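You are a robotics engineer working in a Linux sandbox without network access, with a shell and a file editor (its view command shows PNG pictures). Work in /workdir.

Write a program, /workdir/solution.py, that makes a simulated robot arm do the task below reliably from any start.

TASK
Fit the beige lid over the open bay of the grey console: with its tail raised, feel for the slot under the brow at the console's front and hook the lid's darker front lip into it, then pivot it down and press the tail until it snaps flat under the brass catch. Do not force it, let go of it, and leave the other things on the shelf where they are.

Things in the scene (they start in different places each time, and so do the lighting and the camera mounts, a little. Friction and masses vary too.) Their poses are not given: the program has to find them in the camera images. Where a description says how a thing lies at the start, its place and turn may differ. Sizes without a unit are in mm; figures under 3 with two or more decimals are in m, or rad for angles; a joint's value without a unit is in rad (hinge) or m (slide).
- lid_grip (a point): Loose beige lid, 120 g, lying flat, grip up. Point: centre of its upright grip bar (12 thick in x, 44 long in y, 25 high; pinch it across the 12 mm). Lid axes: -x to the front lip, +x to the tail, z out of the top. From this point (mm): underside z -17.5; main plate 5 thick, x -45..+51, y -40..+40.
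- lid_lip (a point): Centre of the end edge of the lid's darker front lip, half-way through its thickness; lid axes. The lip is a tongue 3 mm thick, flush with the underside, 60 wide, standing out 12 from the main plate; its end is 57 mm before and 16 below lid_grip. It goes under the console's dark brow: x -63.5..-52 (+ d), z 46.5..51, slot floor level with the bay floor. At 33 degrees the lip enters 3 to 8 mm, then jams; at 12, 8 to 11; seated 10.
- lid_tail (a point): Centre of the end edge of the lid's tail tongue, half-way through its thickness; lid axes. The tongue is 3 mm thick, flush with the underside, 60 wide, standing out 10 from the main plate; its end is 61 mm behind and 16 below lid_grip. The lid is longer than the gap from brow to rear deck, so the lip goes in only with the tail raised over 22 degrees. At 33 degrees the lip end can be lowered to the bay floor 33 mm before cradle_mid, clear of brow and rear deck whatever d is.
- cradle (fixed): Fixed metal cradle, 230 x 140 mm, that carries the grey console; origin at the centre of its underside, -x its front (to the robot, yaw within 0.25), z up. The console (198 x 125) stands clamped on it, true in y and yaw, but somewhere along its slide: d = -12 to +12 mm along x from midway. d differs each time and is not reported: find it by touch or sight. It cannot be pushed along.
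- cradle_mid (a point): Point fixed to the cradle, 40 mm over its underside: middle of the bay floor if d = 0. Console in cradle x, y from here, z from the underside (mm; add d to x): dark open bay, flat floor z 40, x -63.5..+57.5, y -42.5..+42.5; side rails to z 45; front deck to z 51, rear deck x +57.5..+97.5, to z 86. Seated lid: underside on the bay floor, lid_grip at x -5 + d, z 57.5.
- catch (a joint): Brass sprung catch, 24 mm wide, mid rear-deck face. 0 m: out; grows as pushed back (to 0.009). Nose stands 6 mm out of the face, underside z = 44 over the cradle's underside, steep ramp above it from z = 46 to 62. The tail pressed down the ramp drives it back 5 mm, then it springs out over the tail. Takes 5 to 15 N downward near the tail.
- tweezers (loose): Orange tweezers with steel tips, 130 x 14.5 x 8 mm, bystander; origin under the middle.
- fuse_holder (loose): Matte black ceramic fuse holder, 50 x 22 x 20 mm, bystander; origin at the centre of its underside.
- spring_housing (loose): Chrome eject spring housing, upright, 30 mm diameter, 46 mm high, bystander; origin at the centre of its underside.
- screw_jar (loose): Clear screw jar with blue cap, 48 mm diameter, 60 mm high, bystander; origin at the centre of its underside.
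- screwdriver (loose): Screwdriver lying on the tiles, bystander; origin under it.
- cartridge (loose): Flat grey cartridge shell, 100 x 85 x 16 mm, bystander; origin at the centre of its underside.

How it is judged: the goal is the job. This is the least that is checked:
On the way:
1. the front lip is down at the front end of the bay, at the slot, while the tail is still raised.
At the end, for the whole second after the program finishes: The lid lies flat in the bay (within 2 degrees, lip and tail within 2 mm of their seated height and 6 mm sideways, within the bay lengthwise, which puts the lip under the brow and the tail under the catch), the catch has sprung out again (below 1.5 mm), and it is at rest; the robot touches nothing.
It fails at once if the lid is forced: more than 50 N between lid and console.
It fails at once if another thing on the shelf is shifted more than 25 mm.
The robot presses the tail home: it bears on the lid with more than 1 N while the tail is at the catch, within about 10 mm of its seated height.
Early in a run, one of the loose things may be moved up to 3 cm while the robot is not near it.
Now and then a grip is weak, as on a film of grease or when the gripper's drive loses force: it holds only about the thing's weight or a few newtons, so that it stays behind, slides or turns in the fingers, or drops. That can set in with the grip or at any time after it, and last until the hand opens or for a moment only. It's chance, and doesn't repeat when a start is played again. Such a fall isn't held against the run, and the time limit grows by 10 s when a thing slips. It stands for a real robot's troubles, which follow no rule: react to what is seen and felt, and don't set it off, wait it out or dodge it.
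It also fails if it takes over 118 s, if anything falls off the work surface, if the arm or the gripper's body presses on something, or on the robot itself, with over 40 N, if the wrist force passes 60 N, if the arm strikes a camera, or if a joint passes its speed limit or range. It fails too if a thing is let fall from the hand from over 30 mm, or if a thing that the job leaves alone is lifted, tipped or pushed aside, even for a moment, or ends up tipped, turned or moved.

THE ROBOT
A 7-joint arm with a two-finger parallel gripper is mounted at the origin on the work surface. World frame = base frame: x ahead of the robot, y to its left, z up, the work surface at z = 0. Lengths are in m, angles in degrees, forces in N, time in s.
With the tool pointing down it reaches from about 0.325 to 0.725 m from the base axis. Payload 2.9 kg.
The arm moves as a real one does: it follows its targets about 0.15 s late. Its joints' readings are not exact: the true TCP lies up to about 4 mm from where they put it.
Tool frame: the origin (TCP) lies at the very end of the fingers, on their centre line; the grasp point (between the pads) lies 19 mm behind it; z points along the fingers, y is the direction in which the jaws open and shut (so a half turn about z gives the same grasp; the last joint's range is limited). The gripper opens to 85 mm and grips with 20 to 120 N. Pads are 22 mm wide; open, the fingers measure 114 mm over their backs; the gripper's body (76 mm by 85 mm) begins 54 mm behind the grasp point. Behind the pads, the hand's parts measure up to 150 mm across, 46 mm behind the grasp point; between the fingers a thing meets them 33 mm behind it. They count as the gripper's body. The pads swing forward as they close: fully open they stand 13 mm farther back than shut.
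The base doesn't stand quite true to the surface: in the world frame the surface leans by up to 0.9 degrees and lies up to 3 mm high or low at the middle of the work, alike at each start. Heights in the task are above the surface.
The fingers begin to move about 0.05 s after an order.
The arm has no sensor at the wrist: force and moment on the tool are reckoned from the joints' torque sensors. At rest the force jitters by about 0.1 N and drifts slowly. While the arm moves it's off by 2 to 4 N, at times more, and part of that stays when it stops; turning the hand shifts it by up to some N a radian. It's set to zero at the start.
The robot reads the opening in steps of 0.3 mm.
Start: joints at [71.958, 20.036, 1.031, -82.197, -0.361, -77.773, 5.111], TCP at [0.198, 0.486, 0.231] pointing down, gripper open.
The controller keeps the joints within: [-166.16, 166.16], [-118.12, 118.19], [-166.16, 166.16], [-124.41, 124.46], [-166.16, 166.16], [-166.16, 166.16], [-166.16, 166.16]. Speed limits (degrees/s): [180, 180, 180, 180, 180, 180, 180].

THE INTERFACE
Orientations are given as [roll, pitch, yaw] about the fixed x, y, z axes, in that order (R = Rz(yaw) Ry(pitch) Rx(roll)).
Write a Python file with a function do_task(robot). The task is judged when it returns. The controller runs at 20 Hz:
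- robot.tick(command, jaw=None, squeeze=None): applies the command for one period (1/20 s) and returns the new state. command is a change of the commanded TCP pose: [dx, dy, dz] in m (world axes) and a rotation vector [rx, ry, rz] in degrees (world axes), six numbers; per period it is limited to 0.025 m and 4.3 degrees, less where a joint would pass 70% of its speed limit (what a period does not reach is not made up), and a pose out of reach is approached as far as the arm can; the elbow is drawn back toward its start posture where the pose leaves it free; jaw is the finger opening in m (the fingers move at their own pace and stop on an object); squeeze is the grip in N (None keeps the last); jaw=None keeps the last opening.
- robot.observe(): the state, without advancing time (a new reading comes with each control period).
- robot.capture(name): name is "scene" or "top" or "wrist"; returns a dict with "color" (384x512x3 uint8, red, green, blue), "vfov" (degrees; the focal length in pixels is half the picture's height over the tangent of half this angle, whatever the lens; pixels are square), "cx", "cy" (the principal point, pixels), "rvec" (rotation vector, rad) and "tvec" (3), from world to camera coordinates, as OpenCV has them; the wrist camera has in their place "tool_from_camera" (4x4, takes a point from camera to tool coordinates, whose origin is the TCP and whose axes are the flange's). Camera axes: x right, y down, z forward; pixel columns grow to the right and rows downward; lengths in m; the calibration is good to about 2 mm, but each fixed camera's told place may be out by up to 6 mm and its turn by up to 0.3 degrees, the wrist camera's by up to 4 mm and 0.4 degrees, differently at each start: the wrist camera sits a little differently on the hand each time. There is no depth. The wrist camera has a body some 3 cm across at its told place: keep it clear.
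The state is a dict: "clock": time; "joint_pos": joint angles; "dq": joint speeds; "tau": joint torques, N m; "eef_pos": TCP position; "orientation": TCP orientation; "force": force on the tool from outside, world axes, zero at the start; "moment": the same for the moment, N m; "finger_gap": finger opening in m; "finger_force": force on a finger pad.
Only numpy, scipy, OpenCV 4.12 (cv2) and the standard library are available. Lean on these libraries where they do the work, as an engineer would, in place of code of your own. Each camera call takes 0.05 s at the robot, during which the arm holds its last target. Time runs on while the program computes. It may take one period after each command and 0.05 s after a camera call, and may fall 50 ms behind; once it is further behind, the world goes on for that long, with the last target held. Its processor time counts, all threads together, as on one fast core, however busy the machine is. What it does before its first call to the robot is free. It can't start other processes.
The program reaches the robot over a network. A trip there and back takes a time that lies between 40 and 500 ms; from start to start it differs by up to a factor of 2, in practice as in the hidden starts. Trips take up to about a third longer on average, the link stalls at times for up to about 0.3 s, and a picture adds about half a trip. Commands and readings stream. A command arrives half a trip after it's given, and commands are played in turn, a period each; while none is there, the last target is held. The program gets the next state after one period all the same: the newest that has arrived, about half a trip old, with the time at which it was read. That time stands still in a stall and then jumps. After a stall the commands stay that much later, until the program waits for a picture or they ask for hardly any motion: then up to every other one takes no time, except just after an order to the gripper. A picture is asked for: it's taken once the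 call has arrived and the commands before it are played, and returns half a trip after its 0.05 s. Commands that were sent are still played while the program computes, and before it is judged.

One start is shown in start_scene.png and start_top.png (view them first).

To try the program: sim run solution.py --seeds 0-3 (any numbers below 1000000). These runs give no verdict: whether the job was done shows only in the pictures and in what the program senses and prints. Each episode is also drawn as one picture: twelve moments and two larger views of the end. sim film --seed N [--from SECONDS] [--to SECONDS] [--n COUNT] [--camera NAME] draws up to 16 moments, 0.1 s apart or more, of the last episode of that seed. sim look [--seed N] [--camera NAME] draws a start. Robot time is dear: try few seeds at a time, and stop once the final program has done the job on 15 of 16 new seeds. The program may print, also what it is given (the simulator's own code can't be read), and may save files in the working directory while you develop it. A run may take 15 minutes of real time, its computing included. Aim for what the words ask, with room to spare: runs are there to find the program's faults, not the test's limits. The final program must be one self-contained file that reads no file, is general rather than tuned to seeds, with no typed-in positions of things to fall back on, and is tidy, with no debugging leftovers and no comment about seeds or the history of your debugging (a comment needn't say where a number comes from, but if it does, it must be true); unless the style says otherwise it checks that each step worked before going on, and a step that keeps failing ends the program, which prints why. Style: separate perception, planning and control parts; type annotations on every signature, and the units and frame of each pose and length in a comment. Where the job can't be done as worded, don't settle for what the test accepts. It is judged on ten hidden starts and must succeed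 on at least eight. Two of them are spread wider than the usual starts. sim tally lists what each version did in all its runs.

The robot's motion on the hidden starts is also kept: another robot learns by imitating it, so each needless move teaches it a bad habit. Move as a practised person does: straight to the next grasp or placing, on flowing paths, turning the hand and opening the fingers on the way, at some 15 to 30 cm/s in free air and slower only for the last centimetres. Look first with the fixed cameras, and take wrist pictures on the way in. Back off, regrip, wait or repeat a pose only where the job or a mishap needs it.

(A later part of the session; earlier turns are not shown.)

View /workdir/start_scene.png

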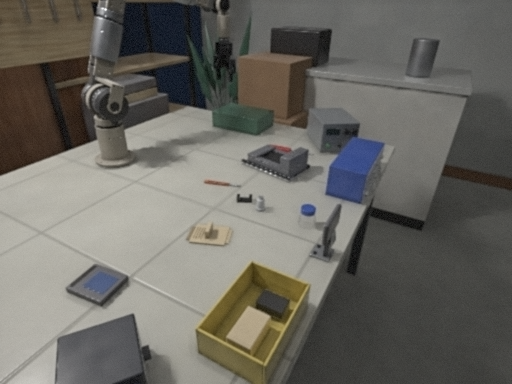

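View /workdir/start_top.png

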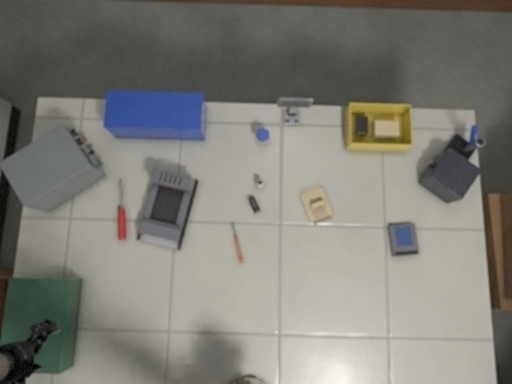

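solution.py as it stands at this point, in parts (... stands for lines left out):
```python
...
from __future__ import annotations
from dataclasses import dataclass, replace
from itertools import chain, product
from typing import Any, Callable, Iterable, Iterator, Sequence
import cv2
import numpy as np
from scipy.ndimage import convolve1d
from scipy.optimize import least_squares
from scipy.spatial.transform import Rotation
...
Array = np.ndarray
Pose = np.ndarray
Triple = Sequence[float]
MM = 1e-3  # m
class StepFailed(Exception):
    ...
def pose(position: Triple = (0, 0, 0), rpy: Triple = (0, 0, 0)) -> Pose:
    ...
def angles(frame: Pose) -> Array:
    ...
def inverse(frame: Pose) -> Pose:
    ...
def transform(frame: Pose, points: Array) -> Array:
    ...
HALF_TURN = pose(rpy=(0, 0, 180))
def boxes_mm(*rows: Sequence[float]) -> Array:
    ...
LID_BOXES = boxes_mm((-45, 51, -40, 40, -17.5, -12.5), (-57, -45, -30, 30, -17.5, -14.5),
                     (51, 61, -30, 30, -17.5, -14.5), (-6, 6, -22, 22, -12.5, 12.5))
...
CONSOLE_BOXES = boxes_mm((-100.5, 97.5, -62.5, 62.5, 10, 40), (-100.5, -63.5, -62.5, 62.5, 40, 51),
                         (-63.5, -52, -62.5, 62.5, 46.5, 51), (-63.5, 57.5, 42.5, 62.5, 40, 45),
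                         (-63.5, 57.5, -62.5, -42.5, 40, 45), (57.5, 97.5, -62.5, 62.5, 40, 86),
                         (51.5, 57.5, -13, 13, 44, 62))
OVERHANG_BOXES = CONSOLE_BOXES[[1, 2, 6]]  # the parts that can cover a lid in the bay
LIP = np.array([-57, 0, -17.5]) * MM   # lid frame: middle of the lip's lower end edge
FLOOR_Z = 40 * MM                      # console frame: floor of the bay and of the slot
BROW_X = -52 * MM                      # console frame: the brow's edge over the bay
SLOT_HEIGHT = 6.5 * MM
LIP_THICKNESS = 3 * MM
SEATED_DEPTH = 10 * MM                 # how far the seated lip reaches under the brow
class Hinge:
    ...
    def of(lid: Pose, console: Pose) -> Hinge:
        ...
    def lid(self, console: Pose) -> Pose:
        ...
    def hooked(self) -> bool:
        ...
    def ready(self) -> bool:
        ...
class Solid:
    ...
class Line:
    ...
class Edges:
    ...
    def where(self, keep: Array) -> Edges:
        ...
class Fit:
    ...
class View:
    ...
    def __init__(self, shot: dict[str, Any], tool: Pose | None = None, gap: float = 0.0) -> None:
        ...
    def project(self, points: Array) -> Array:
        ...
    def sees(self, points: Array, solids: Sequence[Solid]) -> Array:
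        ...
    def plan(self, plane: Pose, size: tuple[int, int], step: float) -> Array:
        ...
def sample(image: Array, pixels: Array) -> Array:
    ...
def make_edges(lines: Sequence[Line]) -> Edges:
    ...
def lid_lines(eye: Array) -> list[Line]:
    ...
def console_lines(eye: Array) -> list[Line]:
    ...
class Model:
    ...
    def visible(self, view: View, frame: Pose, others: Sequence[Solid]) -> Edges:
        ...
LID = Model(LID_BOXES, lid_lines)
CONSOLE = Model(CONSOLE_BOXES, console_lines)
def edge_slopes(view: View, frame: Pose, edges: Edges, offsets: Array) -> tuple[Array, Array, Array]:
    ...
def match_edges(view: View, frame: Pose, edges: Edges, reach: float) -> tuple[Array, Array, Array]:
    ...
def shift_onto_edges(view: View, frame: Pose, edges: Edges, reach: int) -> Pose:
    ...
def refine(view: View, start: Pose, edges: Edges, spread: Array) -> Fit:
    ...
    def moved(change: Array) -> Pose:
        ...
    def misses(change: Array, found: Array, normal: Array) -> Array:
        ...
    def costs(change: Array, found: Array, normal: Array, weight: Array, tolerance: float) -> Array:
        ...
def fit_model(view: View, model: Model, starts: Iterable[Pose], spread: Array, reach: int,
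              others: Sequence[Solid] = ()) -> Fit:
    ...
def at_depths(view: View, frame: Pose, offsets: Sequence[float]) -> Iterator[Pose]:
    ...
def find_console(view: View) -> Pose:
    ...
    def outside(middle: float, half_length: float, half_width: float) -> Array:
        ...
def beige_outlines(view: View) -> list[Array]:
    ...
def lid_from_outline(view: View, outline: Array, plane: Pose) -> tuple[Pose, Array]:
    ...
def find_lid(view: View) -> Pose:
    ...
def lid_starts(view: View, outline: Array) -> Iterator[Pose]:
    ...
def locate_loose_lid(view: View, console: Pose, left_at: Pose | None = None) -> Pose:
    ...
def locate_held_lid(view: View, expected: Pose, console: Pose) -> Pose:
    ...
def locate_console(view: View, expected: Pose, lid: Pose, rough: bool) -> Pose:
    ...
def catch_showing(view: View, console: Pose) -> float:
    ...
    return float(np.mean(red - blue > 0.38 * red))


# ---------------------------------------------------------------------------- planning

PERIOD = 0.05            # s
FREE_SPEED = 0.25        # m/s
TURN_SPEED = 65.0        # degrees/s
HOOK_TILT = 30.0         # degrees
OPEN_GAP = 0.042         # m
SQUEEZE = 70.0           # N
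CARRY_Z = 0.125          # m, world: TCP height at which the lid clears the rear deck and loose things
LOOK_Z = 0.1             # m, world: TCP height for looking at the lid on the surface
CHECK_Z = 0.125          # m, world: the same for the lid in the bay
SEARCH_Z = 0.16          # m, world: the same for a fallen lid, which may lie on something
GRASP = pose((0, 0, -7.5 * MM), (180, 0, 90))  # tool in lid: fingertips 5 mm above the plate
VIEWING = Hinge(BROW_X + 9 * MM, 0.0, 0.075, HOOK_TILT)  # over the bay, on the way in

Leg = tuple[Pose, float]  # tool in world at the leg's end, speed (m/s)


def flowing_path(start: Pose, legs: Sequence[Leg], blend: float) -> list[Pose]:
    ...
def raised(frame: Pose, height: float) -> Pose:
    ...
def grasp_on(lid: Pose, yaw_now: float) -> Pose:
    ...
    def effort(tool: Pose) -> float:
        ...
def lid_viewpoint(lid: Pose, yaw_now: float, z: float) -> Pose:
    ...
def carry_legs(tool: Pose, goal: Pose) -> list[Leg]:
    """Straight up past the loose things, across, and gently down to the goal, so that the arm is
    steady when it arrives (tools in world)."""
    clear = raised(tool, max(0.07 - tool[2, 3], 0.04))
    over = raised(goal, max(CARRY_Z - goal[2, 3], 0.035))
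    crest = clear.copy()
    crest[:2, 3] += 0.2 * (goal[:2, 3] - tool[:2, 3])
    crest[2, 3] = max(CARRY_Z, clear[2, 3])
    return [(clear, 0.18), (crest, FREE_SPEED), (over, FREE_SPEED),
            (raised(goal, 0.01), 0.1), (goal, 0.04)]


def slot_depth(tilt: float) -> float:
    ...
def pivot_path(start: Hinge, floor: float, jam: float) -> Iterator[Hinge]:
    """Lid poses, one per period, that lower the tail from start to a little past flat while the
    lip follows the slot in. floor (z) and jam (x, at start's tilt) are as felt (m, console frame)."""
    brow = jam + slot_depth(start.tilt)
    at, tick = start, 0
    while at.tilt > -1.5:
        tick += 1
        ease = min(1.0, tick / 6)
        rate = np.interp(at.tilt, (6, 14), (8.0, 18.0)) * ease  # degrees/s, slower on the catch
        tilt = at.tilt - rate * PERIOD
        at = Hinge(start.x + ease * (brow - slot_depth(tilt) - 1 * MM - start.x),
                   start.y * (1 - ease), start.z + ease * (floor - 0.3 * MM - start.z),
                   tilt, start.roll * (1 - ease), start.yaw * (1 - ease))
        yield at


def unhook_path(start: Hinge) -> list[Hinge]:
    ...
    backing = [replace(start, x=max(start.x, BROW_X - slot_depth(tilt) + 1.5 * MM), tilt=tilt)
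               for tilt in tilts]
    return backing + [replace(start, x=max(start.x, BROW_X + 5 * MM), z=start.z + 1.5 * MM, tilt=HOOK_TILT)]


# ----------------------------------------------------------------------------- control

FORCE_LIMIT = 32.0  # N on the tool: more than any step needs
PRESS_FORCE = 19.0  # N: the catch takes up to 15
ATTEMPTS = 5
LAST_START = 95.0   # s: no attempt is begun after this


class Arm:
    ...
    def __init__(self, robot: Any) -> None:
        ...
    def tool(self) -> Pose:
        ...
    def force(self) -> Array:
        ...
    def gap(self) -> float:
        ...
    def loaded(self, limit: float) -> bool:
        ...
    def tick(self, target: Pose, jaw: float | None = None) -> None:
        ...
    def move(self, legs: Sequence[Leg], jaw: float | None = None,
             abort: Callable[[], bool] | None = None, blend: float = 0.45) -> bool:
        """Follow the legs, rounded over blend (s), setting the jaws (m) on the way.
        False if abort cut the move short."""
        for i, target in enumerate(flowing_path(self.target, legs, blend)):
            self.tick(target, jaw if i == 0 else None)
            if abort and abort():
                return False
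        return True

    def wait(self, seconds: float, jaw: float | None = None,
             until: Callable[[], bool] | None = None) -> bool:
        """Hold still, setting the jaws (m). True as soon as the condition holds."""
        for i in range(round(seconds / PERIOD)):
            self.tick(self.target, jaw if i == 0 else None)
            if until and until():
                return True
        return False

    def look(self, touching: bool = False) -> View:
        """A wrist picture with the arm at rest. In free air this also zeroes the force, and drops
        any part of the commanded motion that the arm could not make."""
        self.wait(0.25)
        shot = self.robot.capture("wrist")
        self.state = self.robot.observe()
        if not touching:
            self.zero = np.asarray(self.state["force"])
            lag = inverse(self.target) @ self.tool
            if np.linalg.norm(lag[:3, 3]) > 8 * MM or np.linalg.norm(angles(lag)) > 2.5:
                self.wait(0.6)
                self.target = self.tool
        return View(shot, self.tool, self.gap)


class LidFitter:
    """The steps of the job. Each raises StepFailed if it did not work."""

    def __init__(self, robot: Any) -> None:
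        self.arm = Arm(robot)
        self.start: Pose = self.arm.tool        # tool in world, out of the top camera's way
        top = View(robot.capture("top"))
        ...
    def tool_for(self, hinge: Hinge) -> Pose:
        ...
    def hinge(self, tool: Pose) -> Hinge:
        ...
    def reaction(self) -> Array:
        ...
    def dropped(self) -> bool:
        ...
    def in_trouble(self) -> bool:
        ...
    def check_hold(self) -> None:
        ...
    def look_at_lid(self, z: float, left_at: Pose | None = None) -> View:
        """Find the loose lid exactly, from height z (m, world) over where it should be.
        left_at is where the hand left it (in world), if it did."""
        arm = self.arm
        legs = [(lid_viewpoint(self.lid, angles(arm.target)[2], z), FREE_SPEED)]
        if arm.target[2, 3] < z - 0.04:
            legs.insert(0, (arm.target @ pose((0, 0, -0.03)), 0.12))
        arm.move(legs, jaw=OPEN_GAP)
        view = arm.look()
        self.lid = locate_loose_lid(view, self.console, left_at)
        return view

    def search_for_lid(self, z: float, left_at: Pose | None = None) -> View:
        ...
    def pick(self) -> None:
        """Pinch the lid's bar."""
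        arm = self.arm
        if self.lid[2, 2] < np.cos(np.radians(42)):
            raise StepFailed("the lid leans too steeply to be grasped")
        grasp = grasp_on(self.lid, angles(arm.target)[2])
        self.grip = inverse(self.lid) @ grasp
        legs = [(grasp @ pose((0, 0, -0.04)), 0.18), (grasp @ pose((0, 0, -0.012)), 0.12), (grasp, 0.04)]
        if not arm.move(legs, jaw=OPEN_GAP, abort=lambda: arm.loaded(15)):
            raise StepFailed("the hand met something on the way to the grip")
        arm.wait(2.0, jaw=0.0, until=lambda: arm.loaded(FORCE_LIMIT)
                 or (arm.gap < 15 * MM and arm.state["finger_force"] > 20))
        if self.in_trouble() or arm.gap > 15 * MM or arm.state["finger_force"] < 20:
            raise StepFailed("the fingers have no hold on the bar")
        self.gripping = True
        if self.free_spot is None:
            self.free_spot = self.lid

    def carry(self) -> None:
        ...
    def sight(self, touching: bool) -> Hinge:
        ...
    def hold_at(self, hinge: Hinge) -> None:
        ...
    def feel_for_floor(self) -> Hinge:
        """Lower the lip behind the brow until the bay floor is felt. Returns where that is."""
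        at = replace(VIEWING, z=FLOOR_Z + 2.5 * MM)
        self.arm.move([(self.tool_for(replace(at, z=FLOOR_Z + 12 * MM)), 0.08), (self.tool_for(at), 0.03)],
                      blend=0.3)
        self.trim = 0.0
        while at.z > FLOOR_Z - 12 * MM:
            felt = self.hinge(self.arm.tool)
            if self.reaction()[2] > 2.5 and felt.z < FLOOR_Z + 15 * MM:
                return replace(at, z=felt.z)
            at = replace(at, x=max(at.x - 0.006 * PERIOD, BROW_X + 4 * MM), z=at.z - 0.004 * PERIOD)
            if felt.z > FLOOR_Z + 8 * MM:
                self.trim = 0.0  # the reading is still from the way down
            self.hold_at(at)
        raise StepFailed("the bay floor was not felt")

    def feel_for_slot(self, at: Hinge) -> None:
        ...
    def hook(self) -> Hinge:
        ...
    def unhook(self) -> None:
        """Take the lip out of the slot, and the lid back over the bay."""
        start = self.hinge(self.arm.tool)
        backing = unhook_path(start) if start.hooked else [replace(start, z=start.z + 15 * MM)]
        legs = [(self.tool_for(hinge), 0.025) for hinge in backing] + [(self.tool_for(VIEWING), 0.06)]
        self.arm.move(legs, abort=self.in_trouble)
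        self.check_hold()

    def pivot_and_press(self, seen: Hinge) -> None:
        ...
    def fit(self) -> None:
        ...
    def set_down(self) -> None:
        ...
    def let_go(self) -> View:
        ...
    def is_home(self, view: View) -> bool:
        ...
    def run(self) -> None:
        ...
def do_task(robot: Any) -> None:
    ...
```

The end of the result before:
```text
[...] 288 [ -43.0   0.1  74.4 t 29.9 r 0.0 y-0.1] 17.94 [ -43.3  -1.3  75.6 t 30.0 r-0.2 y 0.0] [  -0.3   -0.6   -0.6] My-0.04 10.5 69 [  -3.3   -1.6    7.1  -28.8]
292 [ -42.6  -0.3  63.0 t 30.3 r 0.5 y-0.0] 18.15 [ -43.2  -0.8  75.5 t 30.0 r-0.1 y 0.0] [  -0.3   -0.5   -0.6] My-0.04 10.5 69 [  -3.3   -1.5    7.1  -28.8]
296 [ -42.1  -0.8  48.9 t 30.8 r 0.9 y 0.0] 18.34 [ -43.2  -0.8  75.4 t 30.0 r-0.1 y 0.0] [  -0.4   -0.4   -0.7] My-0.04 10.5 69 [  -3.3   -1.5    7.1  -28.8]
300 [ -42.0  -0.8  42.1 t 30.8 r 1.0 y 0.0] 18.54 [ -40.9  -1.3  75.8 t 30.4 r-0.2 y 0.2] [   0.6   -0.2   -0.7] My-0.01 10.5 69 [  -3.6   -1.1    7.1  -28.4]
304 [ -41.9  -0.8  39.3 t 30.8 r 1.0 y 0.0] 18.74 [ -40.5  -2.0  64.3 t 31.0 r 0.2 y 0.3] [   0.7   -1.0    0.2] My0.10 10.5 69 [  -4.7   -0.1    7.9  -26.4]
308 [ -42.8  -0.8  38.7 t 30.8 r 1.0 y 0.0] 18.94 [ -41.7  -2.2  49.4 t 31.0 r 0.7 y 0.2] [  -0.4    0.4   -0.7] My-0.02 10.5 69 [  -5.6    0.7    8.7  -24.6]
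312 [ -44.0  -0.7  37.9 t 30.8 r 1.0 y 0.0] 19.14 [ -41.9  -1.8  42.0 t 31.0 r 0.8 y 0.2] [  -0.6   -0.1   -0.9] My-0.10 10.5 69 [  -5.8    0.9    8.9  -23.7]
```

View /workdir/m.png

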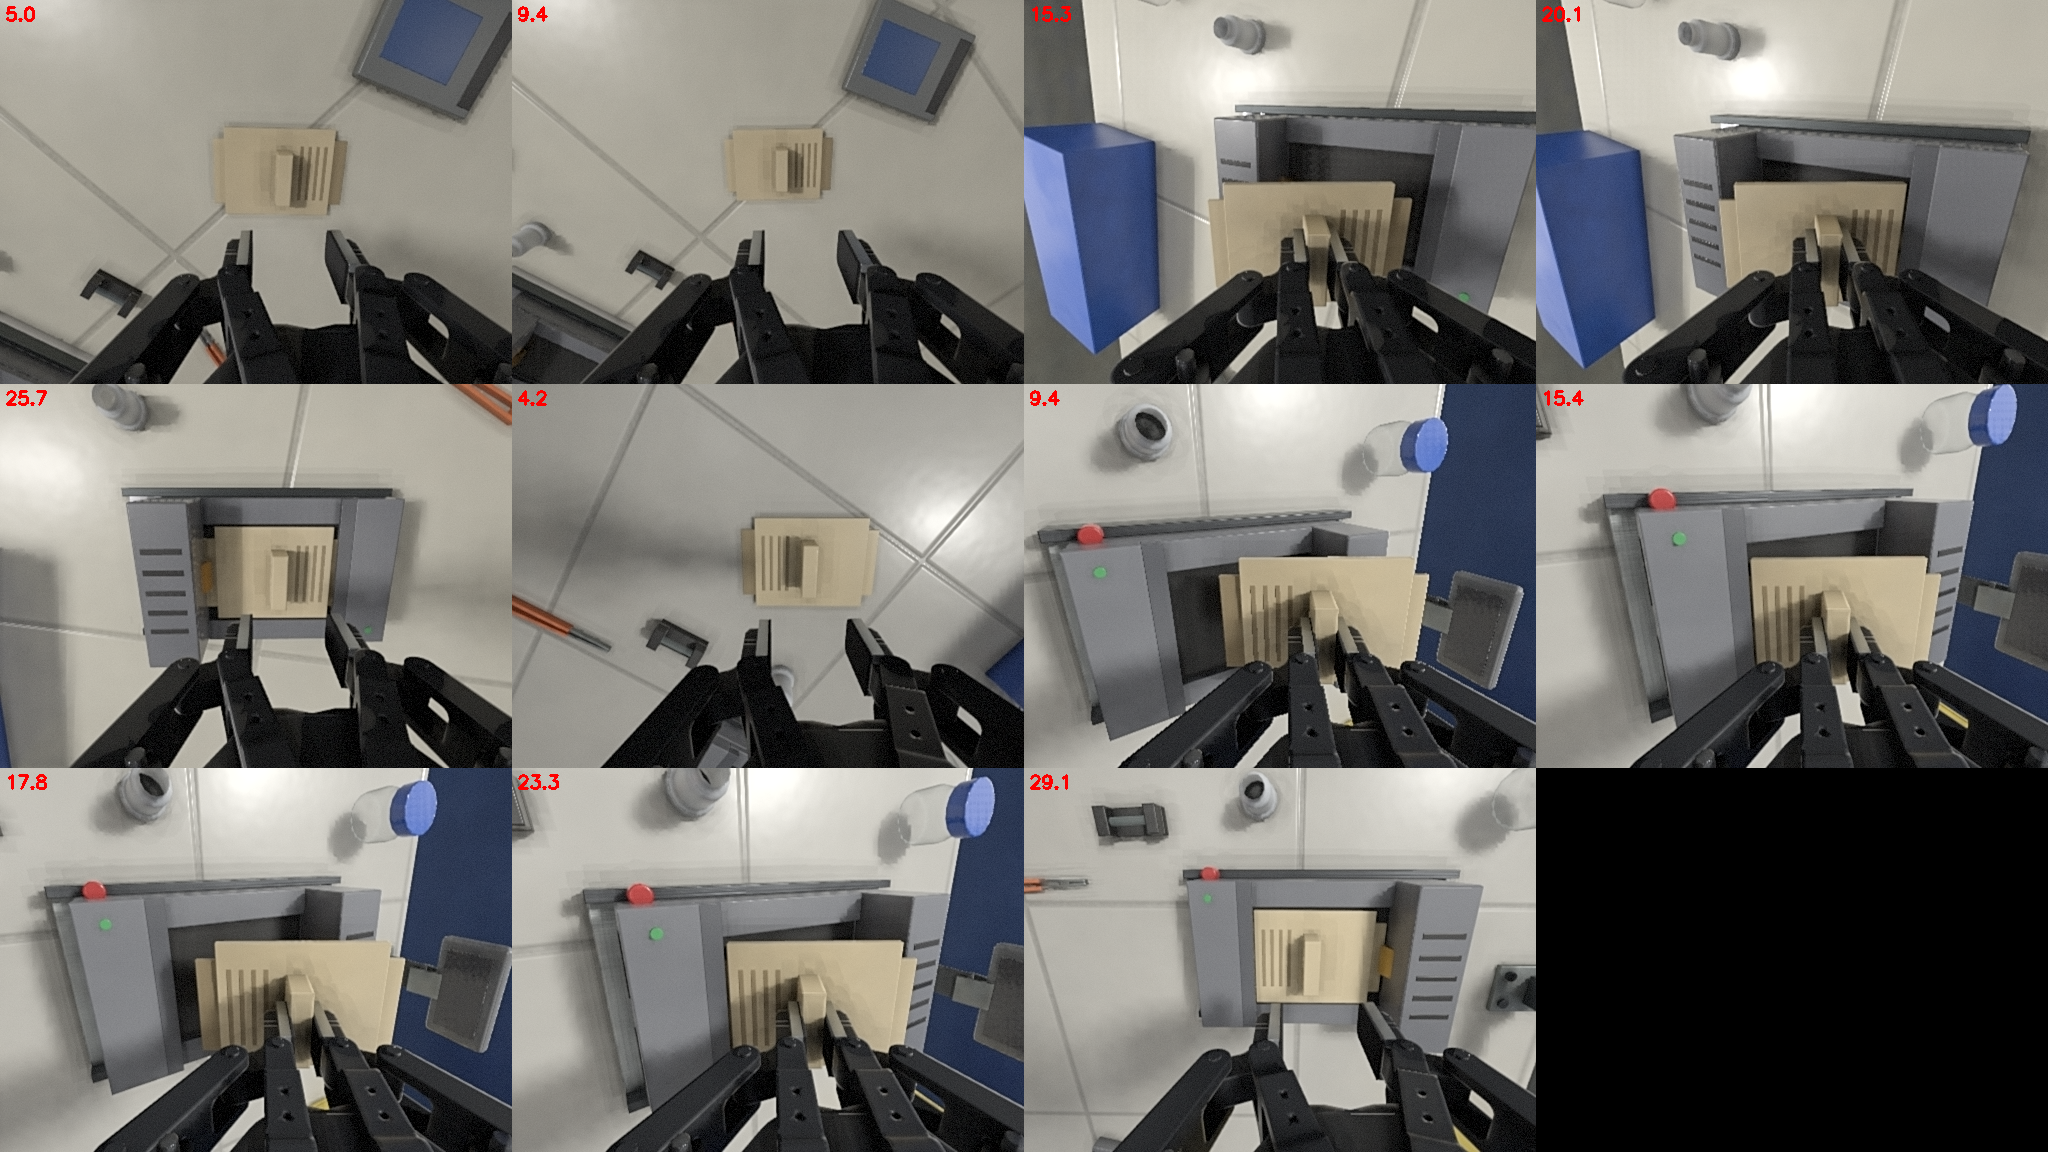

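```bash
cd /workdir; python3 - <<'E'
s=open('solution.py').read()
def R(a,b):
    global s
    assert a in s,a
    s=s.replace(a,b)
def between(a,b,new):
    global s
    i=s.index(a);j=s.index(b,i) if b else len(s);s=s[:i]+new+s[j:]
R("(0, 0, -7.5 * MM), (180, 0, 90))  # tool in lid: fingertips 5 mm","(0, 0, -6 * MM), (180, 0, 90))  # tool in lid: fingertips 6.5 mm")
R("TURN_SPEED = 65.0 ","TURN_SPEED = 60.0 ")
R("FORCE_LIMIT = 32.0","FORCE_LIMIT = 35.0")
R("blend: float = 0.45) -> bool","blend: float = 0.8) -> bool")
between("    def look(self","class LidFitter",'''    def picture(self) -> dict[str, Any]:
        """A wrist picture once the arm has stopped swinging, and the reading that goes with it."""
        self.wait(0.4)
        shot = self.robot.capture("wrist")
        self.state = self.robot.observe()
        return shot

    def look(self, touching: bool = False) -> View:
        """A wrist view from the commanded pose. In free air this also zeroes the force, and first
        makes up any motion that the controller left out."""
        shot = self.picture()
        if not touching:
            goal, short = self.target, inverse(self.target) @ self.tool
            if np.linalg.norm(short[:3, 3]) > 10 * MM or np.linalg.norm(angles(short)) > 3:
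                self.target = self.tool
                self.move([(goal, 0.1)])
                shot = self.picture()
            self.zero = np.asarray(self.state["force"])
        return View(shot, self.tool, self.gap)


''')
between("        arm.wait(2.0, jaw=0.0","            raise StepFailed(\"the fingers have no",'''        pinched = arm.wait(2.0, jaw=0.0, until=lambda: arm.gap < 15 * MM and arm.state["finger_force"] > 20)
        if not pinched or self.dropped():
''')
R("abort=lambda: arm.loaded(15)):","abort=lambda: arm.loaded(15), blend=0.5):")
R("return replace(at, z=felt.z)","return replace(at, z=felt.z + 0.6 * MM)")
R("at.z - 0.004 * PERIOD","at.z - 0.0035 * PERIOD")
R("(floor - 0.3 * MM - start.z)","(floor - start.z)")
R('''        self.arm.move([(self.tool_for(replace(at, z=FLOOR_Z + 12 * MM)), 0.08), (self.tool_for(at), 0.03)],
                      blend=0.3)''','''        self.arm.move([(self.tool_for(replace(at, z=FLOOR_Z + 12 * MM)), 0.08), (self.tool_for(at), 0.03)],
                      blend=0.5)''')
R("max(0.07 - tool[2, 3], 0.04)","max(0.09 - tool[2, 3], 0.05)")
R("(clear, 0.18)","(clear, 0.16)")
R("self.arm.move(legs, abort=self.in_trouble)","self.arm.move(legs, abort=self.in_trouble, blend=0.3)")
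R("arm.move(legs, jaw=OPEN_GAP)\n","arm.move(legs, jaw=OPEN_GAP)\n")
open('solution.py','w').write(s)
E
python3 - <<'E'
from solution import *
import pickle,glob
np.set_printoptions(precision=0,suppress=True)
t=pose((.6,.2,.012),(180,0,0));g=Hinge(-.043,0,.075,30).lid(pose((.55,-.1,0)))@GRASP
for p in flowing_path(t,carry_legs(t,g),.8)[::2]: print((p[:3,3]-[.6,.2,0])*1e3,end='')
print()
for f in glob.glob('/workdir/d/r_*'):
    log=pickle.load(open(f,'rb'))[2];print(f,np.abs([l[2]['dq'] for l in log]).max(0),np.abs([l[2]['joint_pos'] for l in log]).max(0),np.abs([l[2]['joint_pos'][5] for l in log]).min())
E
cat solution.py rec.txt > dev.py; sim run dev.py --seeds 105,115,108,139
```

```text
[ 0.  0. 12.][ 0.  0. 13.][ 0.  0. 14.][ 0.  0. 19.][ 0.  0. 27.][-0. -0. 38.][-0. -1. 52.][-1. -4. 67.][ -2. -11.  82.][ -4. -22.  96.][ -6. -36. 107.][ -9. -53. 116.][-12. -70. 123.][-14. -87. 127.][ -17. -103.  129.][ -19. -118.  131.][ -22. -133.  132.][ -24. -148.  134.][ -27. -163.  135.][ -29. -179.  137.][ -32. -194.  138.][ -34. -209.  140.][ -37. -224.  141.][ -39. -239.  143.][ -42. -254.  144.][ -44. -269.  145.][ -46. -281.  144.][ -48. -290.  141.][ -49. -296.  136.][ -49. -299.  130.][ -49. -300.  124.][ -49. -300.  119.][ -49. -300.  116.][ -49. -300.  115.][ -49. -300.  114.][ -49. -300.  113.][ -49. -300.  113.]
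/workdir/d/r_14051.pk [ 72.  20.  41.  27.  31.  45. 115.] [ 72.  43.  24. 107.  17.  78. 113.] 15.698606671510856
/workdir/d/r_02089.pk [43. 18. 19. 20. 17. 33. 64.] [ 72.  47.   8. 100.  11.  78. 100.] 16.47408948264985
/workdir/d/r_00091.pk [29. 17. 13. 20. 15. 47. 55.] [ 72.  51.   7.  97.  11.  78. 107.] 20.30438036409581
/workdir/d/r_73958.pk [ 61.  21.  26.  27.  49.  42. 102.] [ 72.  42.  26. 120.  13.  78. 114.] 10.046265285847602
/workdir/d/r_82773.pk [32. 23. 23. 30. 25. 33. 47.] [ 72.  55.  26. 112.  38.  78. 113.] 26.090869697484294
/workdir/d/r_06504.pk [55. 19. 26. 25. 33. 34. 89.] [ 72.  50.   9. 105.  14.  78. 115.] 18.344743905286542
/workdir/d/r_46972.pk [30. 23. 13. 37. 17. 41. 51.] [ 72.  57.  15. 105.  19.  78.  88.] 13.892528092336132
seed 105: ran (24.92 s, 0.12 s of it while the program computed)
  peaks (forces smoothed over 0.04 s; joint_speed as a share of its limit): {'wrist_N': 19.15, 'joint_speed': 0.31}
  printed:
    10.7 seen [ -25.8   6.4  73.7 t 28.8 r 1.6 y 0.5] cmd [ -25.3   7.4  74.7 t 28.8 r 1.7 y 0.3] grip [ 0.   2.4 -3.7] [-179.9    2.3   89.5] con [691.3 -77.1  -1.2] [ 0.3 -1.3  0.4] F [0. 0. 0.]
    16.8 seen [ -57.8  -2.4  38.9 t 31.9 r 0.1 y 0.6] cmd [ -58.5   1.4  39.0 t 31.4 r 0.5 y 0.3] grip [ 0.   2.2 -4. ] [-179.8    2.9   89.4] con [689.4 -76.    2.2] [ 0.3 -0.   0.2] F [ 6.  -0.4 -0.3]
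    20.5 felt [ -63.6   0.4  41.5 t -1.5 r-0.2 y 0.3] cmd [ -64.4   1.2  36.9 t -1.9 r 0.0 y-0.0] [-0.6  2.  19. ]
    23.4 end  [ -63.1  -0.7  42.4 t -0.3 r-0.2 y-0.0] catch 1.00 True
    the lid is flat in the bay and the catch is out
    /workdir/d/r_00091.pk
seed 115: ran (25.87 s, 0.28 s of it while the program computed)
  peaks (forces smoothed over 0.04 s; joint_speed as a share of its limit): {'wrist_N': 24.77, 'joint_speed': 0.48}
  printed:
    11.9 seen [ -45.2   7.9  79.8 t 28.9 r-1.3 y 0.1] cmd [ -44.0   9.0  80.1 t 29.1 r-1.3 y-0.0] grip [-0.  -0.6 -5.9] [179.8   1.  -89.8] con [534.7 139.3  -4.6] [ 0.3 -1.   9. ] F [0. 0. 0.]
    16.8 seen [ -58.9  -1.3  42.4 t 30.4 r-0.1 y-0.2] cmd [ -59.3  -0.2  42.9 t 30.2 r-0.3 y-0.0] grip [-0.1 -0.1 -6.9] [179.6   1.3 -89.8] con [535.  139.8  -4.3] [ 0.3 -1.1  9. ] F [10.5  2.9 -1.3]
    21.6 felt [ -63.8   2.0  43.9 t -1.7 r-0.3 y 0.3] cmd [ -65.2  -0.4  38.1 t -1.6 r 0.0 y 0.0] [-1.8  1.4 19.1]
    24.4 end  [ -61.3   1.7  43.5 t -1.0 r-0.4 y 0.1] catch 1.00 True
    the lid is flat in the bay and the catch is out
    /workdir/d/r_73958.pk
seed 108: ran (26.1 s, 0.21 s of it while the program computed)
  peaks (forces smoothed over 0.04 s; joint_speed as a share of its limit): {'wrist_N': 29.51, 'joint_speed': 0.67}
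  printed:
    13.1 seen [ -47.3  -6.2  79.8 t 28.6 r-0.6 y 1.7] cmd [ -46.7  -4.6  79.8 t 28.8 r-0.6 y 1.6] grip [-0.  -1.2 -5.5] [179.9   0.7 -90. ] con [454.5 201.5  -4.3] [-0.  -1.3 -4.6] F [0. 0. 0.]
    17.6 seen [ -58.4  -2.5  41.7 t 31.1 r-0.2 y 0.3] cmd [ -57.6   0.0  41.7 t 31.3 r-0.0 y 0.2] grip [-0.  -0.7 -6.6] [179.7   0.5 -89.8] con [453.9 202.   -2.2] [ 0.2 -0.2 -4.8] F [ 2.  -0.6 -4.7]
    21.5 felt [ -62.9   1.7  43.7 t -1.7 r 0.1 y 0.1] cmd [ -64.9   0.7  39.4 t -1.9 r-0.0 y 0.0] [-5.1 -4.4 20. ]
    24.6 end  [ -60.7   2.3  42.2 t -0.4 r-0.7 y-0.4] catch 1.00 True
    the lid is flat in the bay and the catch is out
    /workdir/d/r_21293.pk
seed 139: ran (28.22 s, 0.25 s of it while the program computed)
  peaks (forces smoothed over 0.04 s; joint_speed as a share of its limit): {'wrist_N': 22.04, 'joint_speed': 0.55}
  printed:
    14.4 seen [ -40.1  -9.7  71.9 t 30.2 r-0.6 y 0.2] cmd [ -40.0  -8.8  71.6 t 30.3 r-0.6 y 0.0] grip [ 0.   4.5 -6.8] [-179.9    0.6  -89.9] con [584.2 218.    4. ] [  0.1   0.3 -12.1] F [0. 0. 0.]
    18.9 seen [ -58.7  -0.1  40.2 t 29.9 r-1.2 y 1.7] cmd [ -58.6   1.5  40.4 t 30.0 r-0.8 y 0.6] grip [ 0.   4.5 -6.7] [-180.     0.7  -90. ] con [584.5 217.8   4.6] [  0.6   0.3 -12.3] F [ 5.4 -2.7 -6.1]
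    23.5 felt [ -63.7   1.0  42.9 t -1.8 r 0.2 y-0.0] cmd [ -64.9   0.6  36.2 t -1.7 r 0.0 y-0.0] [-2.  -1.6 19.2]
    26.6 end  [ -64.0   1.0  41.5 t  0.7 r-0.7 y 0.1] catch 1.00 True
    the lid is flat in the bay and the catch is out
    /workdir/d/r_12313.pk
seed 105 drawn, picture: /workdir/pics/film_17_105.png
seed 108 drawn, picture: /workdir/pics/film_17_108.png
seed 115 drawn, picture: /workdir/pics/film_17_115.png
seed 139 drawn, picture: /workdir/pics/film_17_139.png
4 run
```

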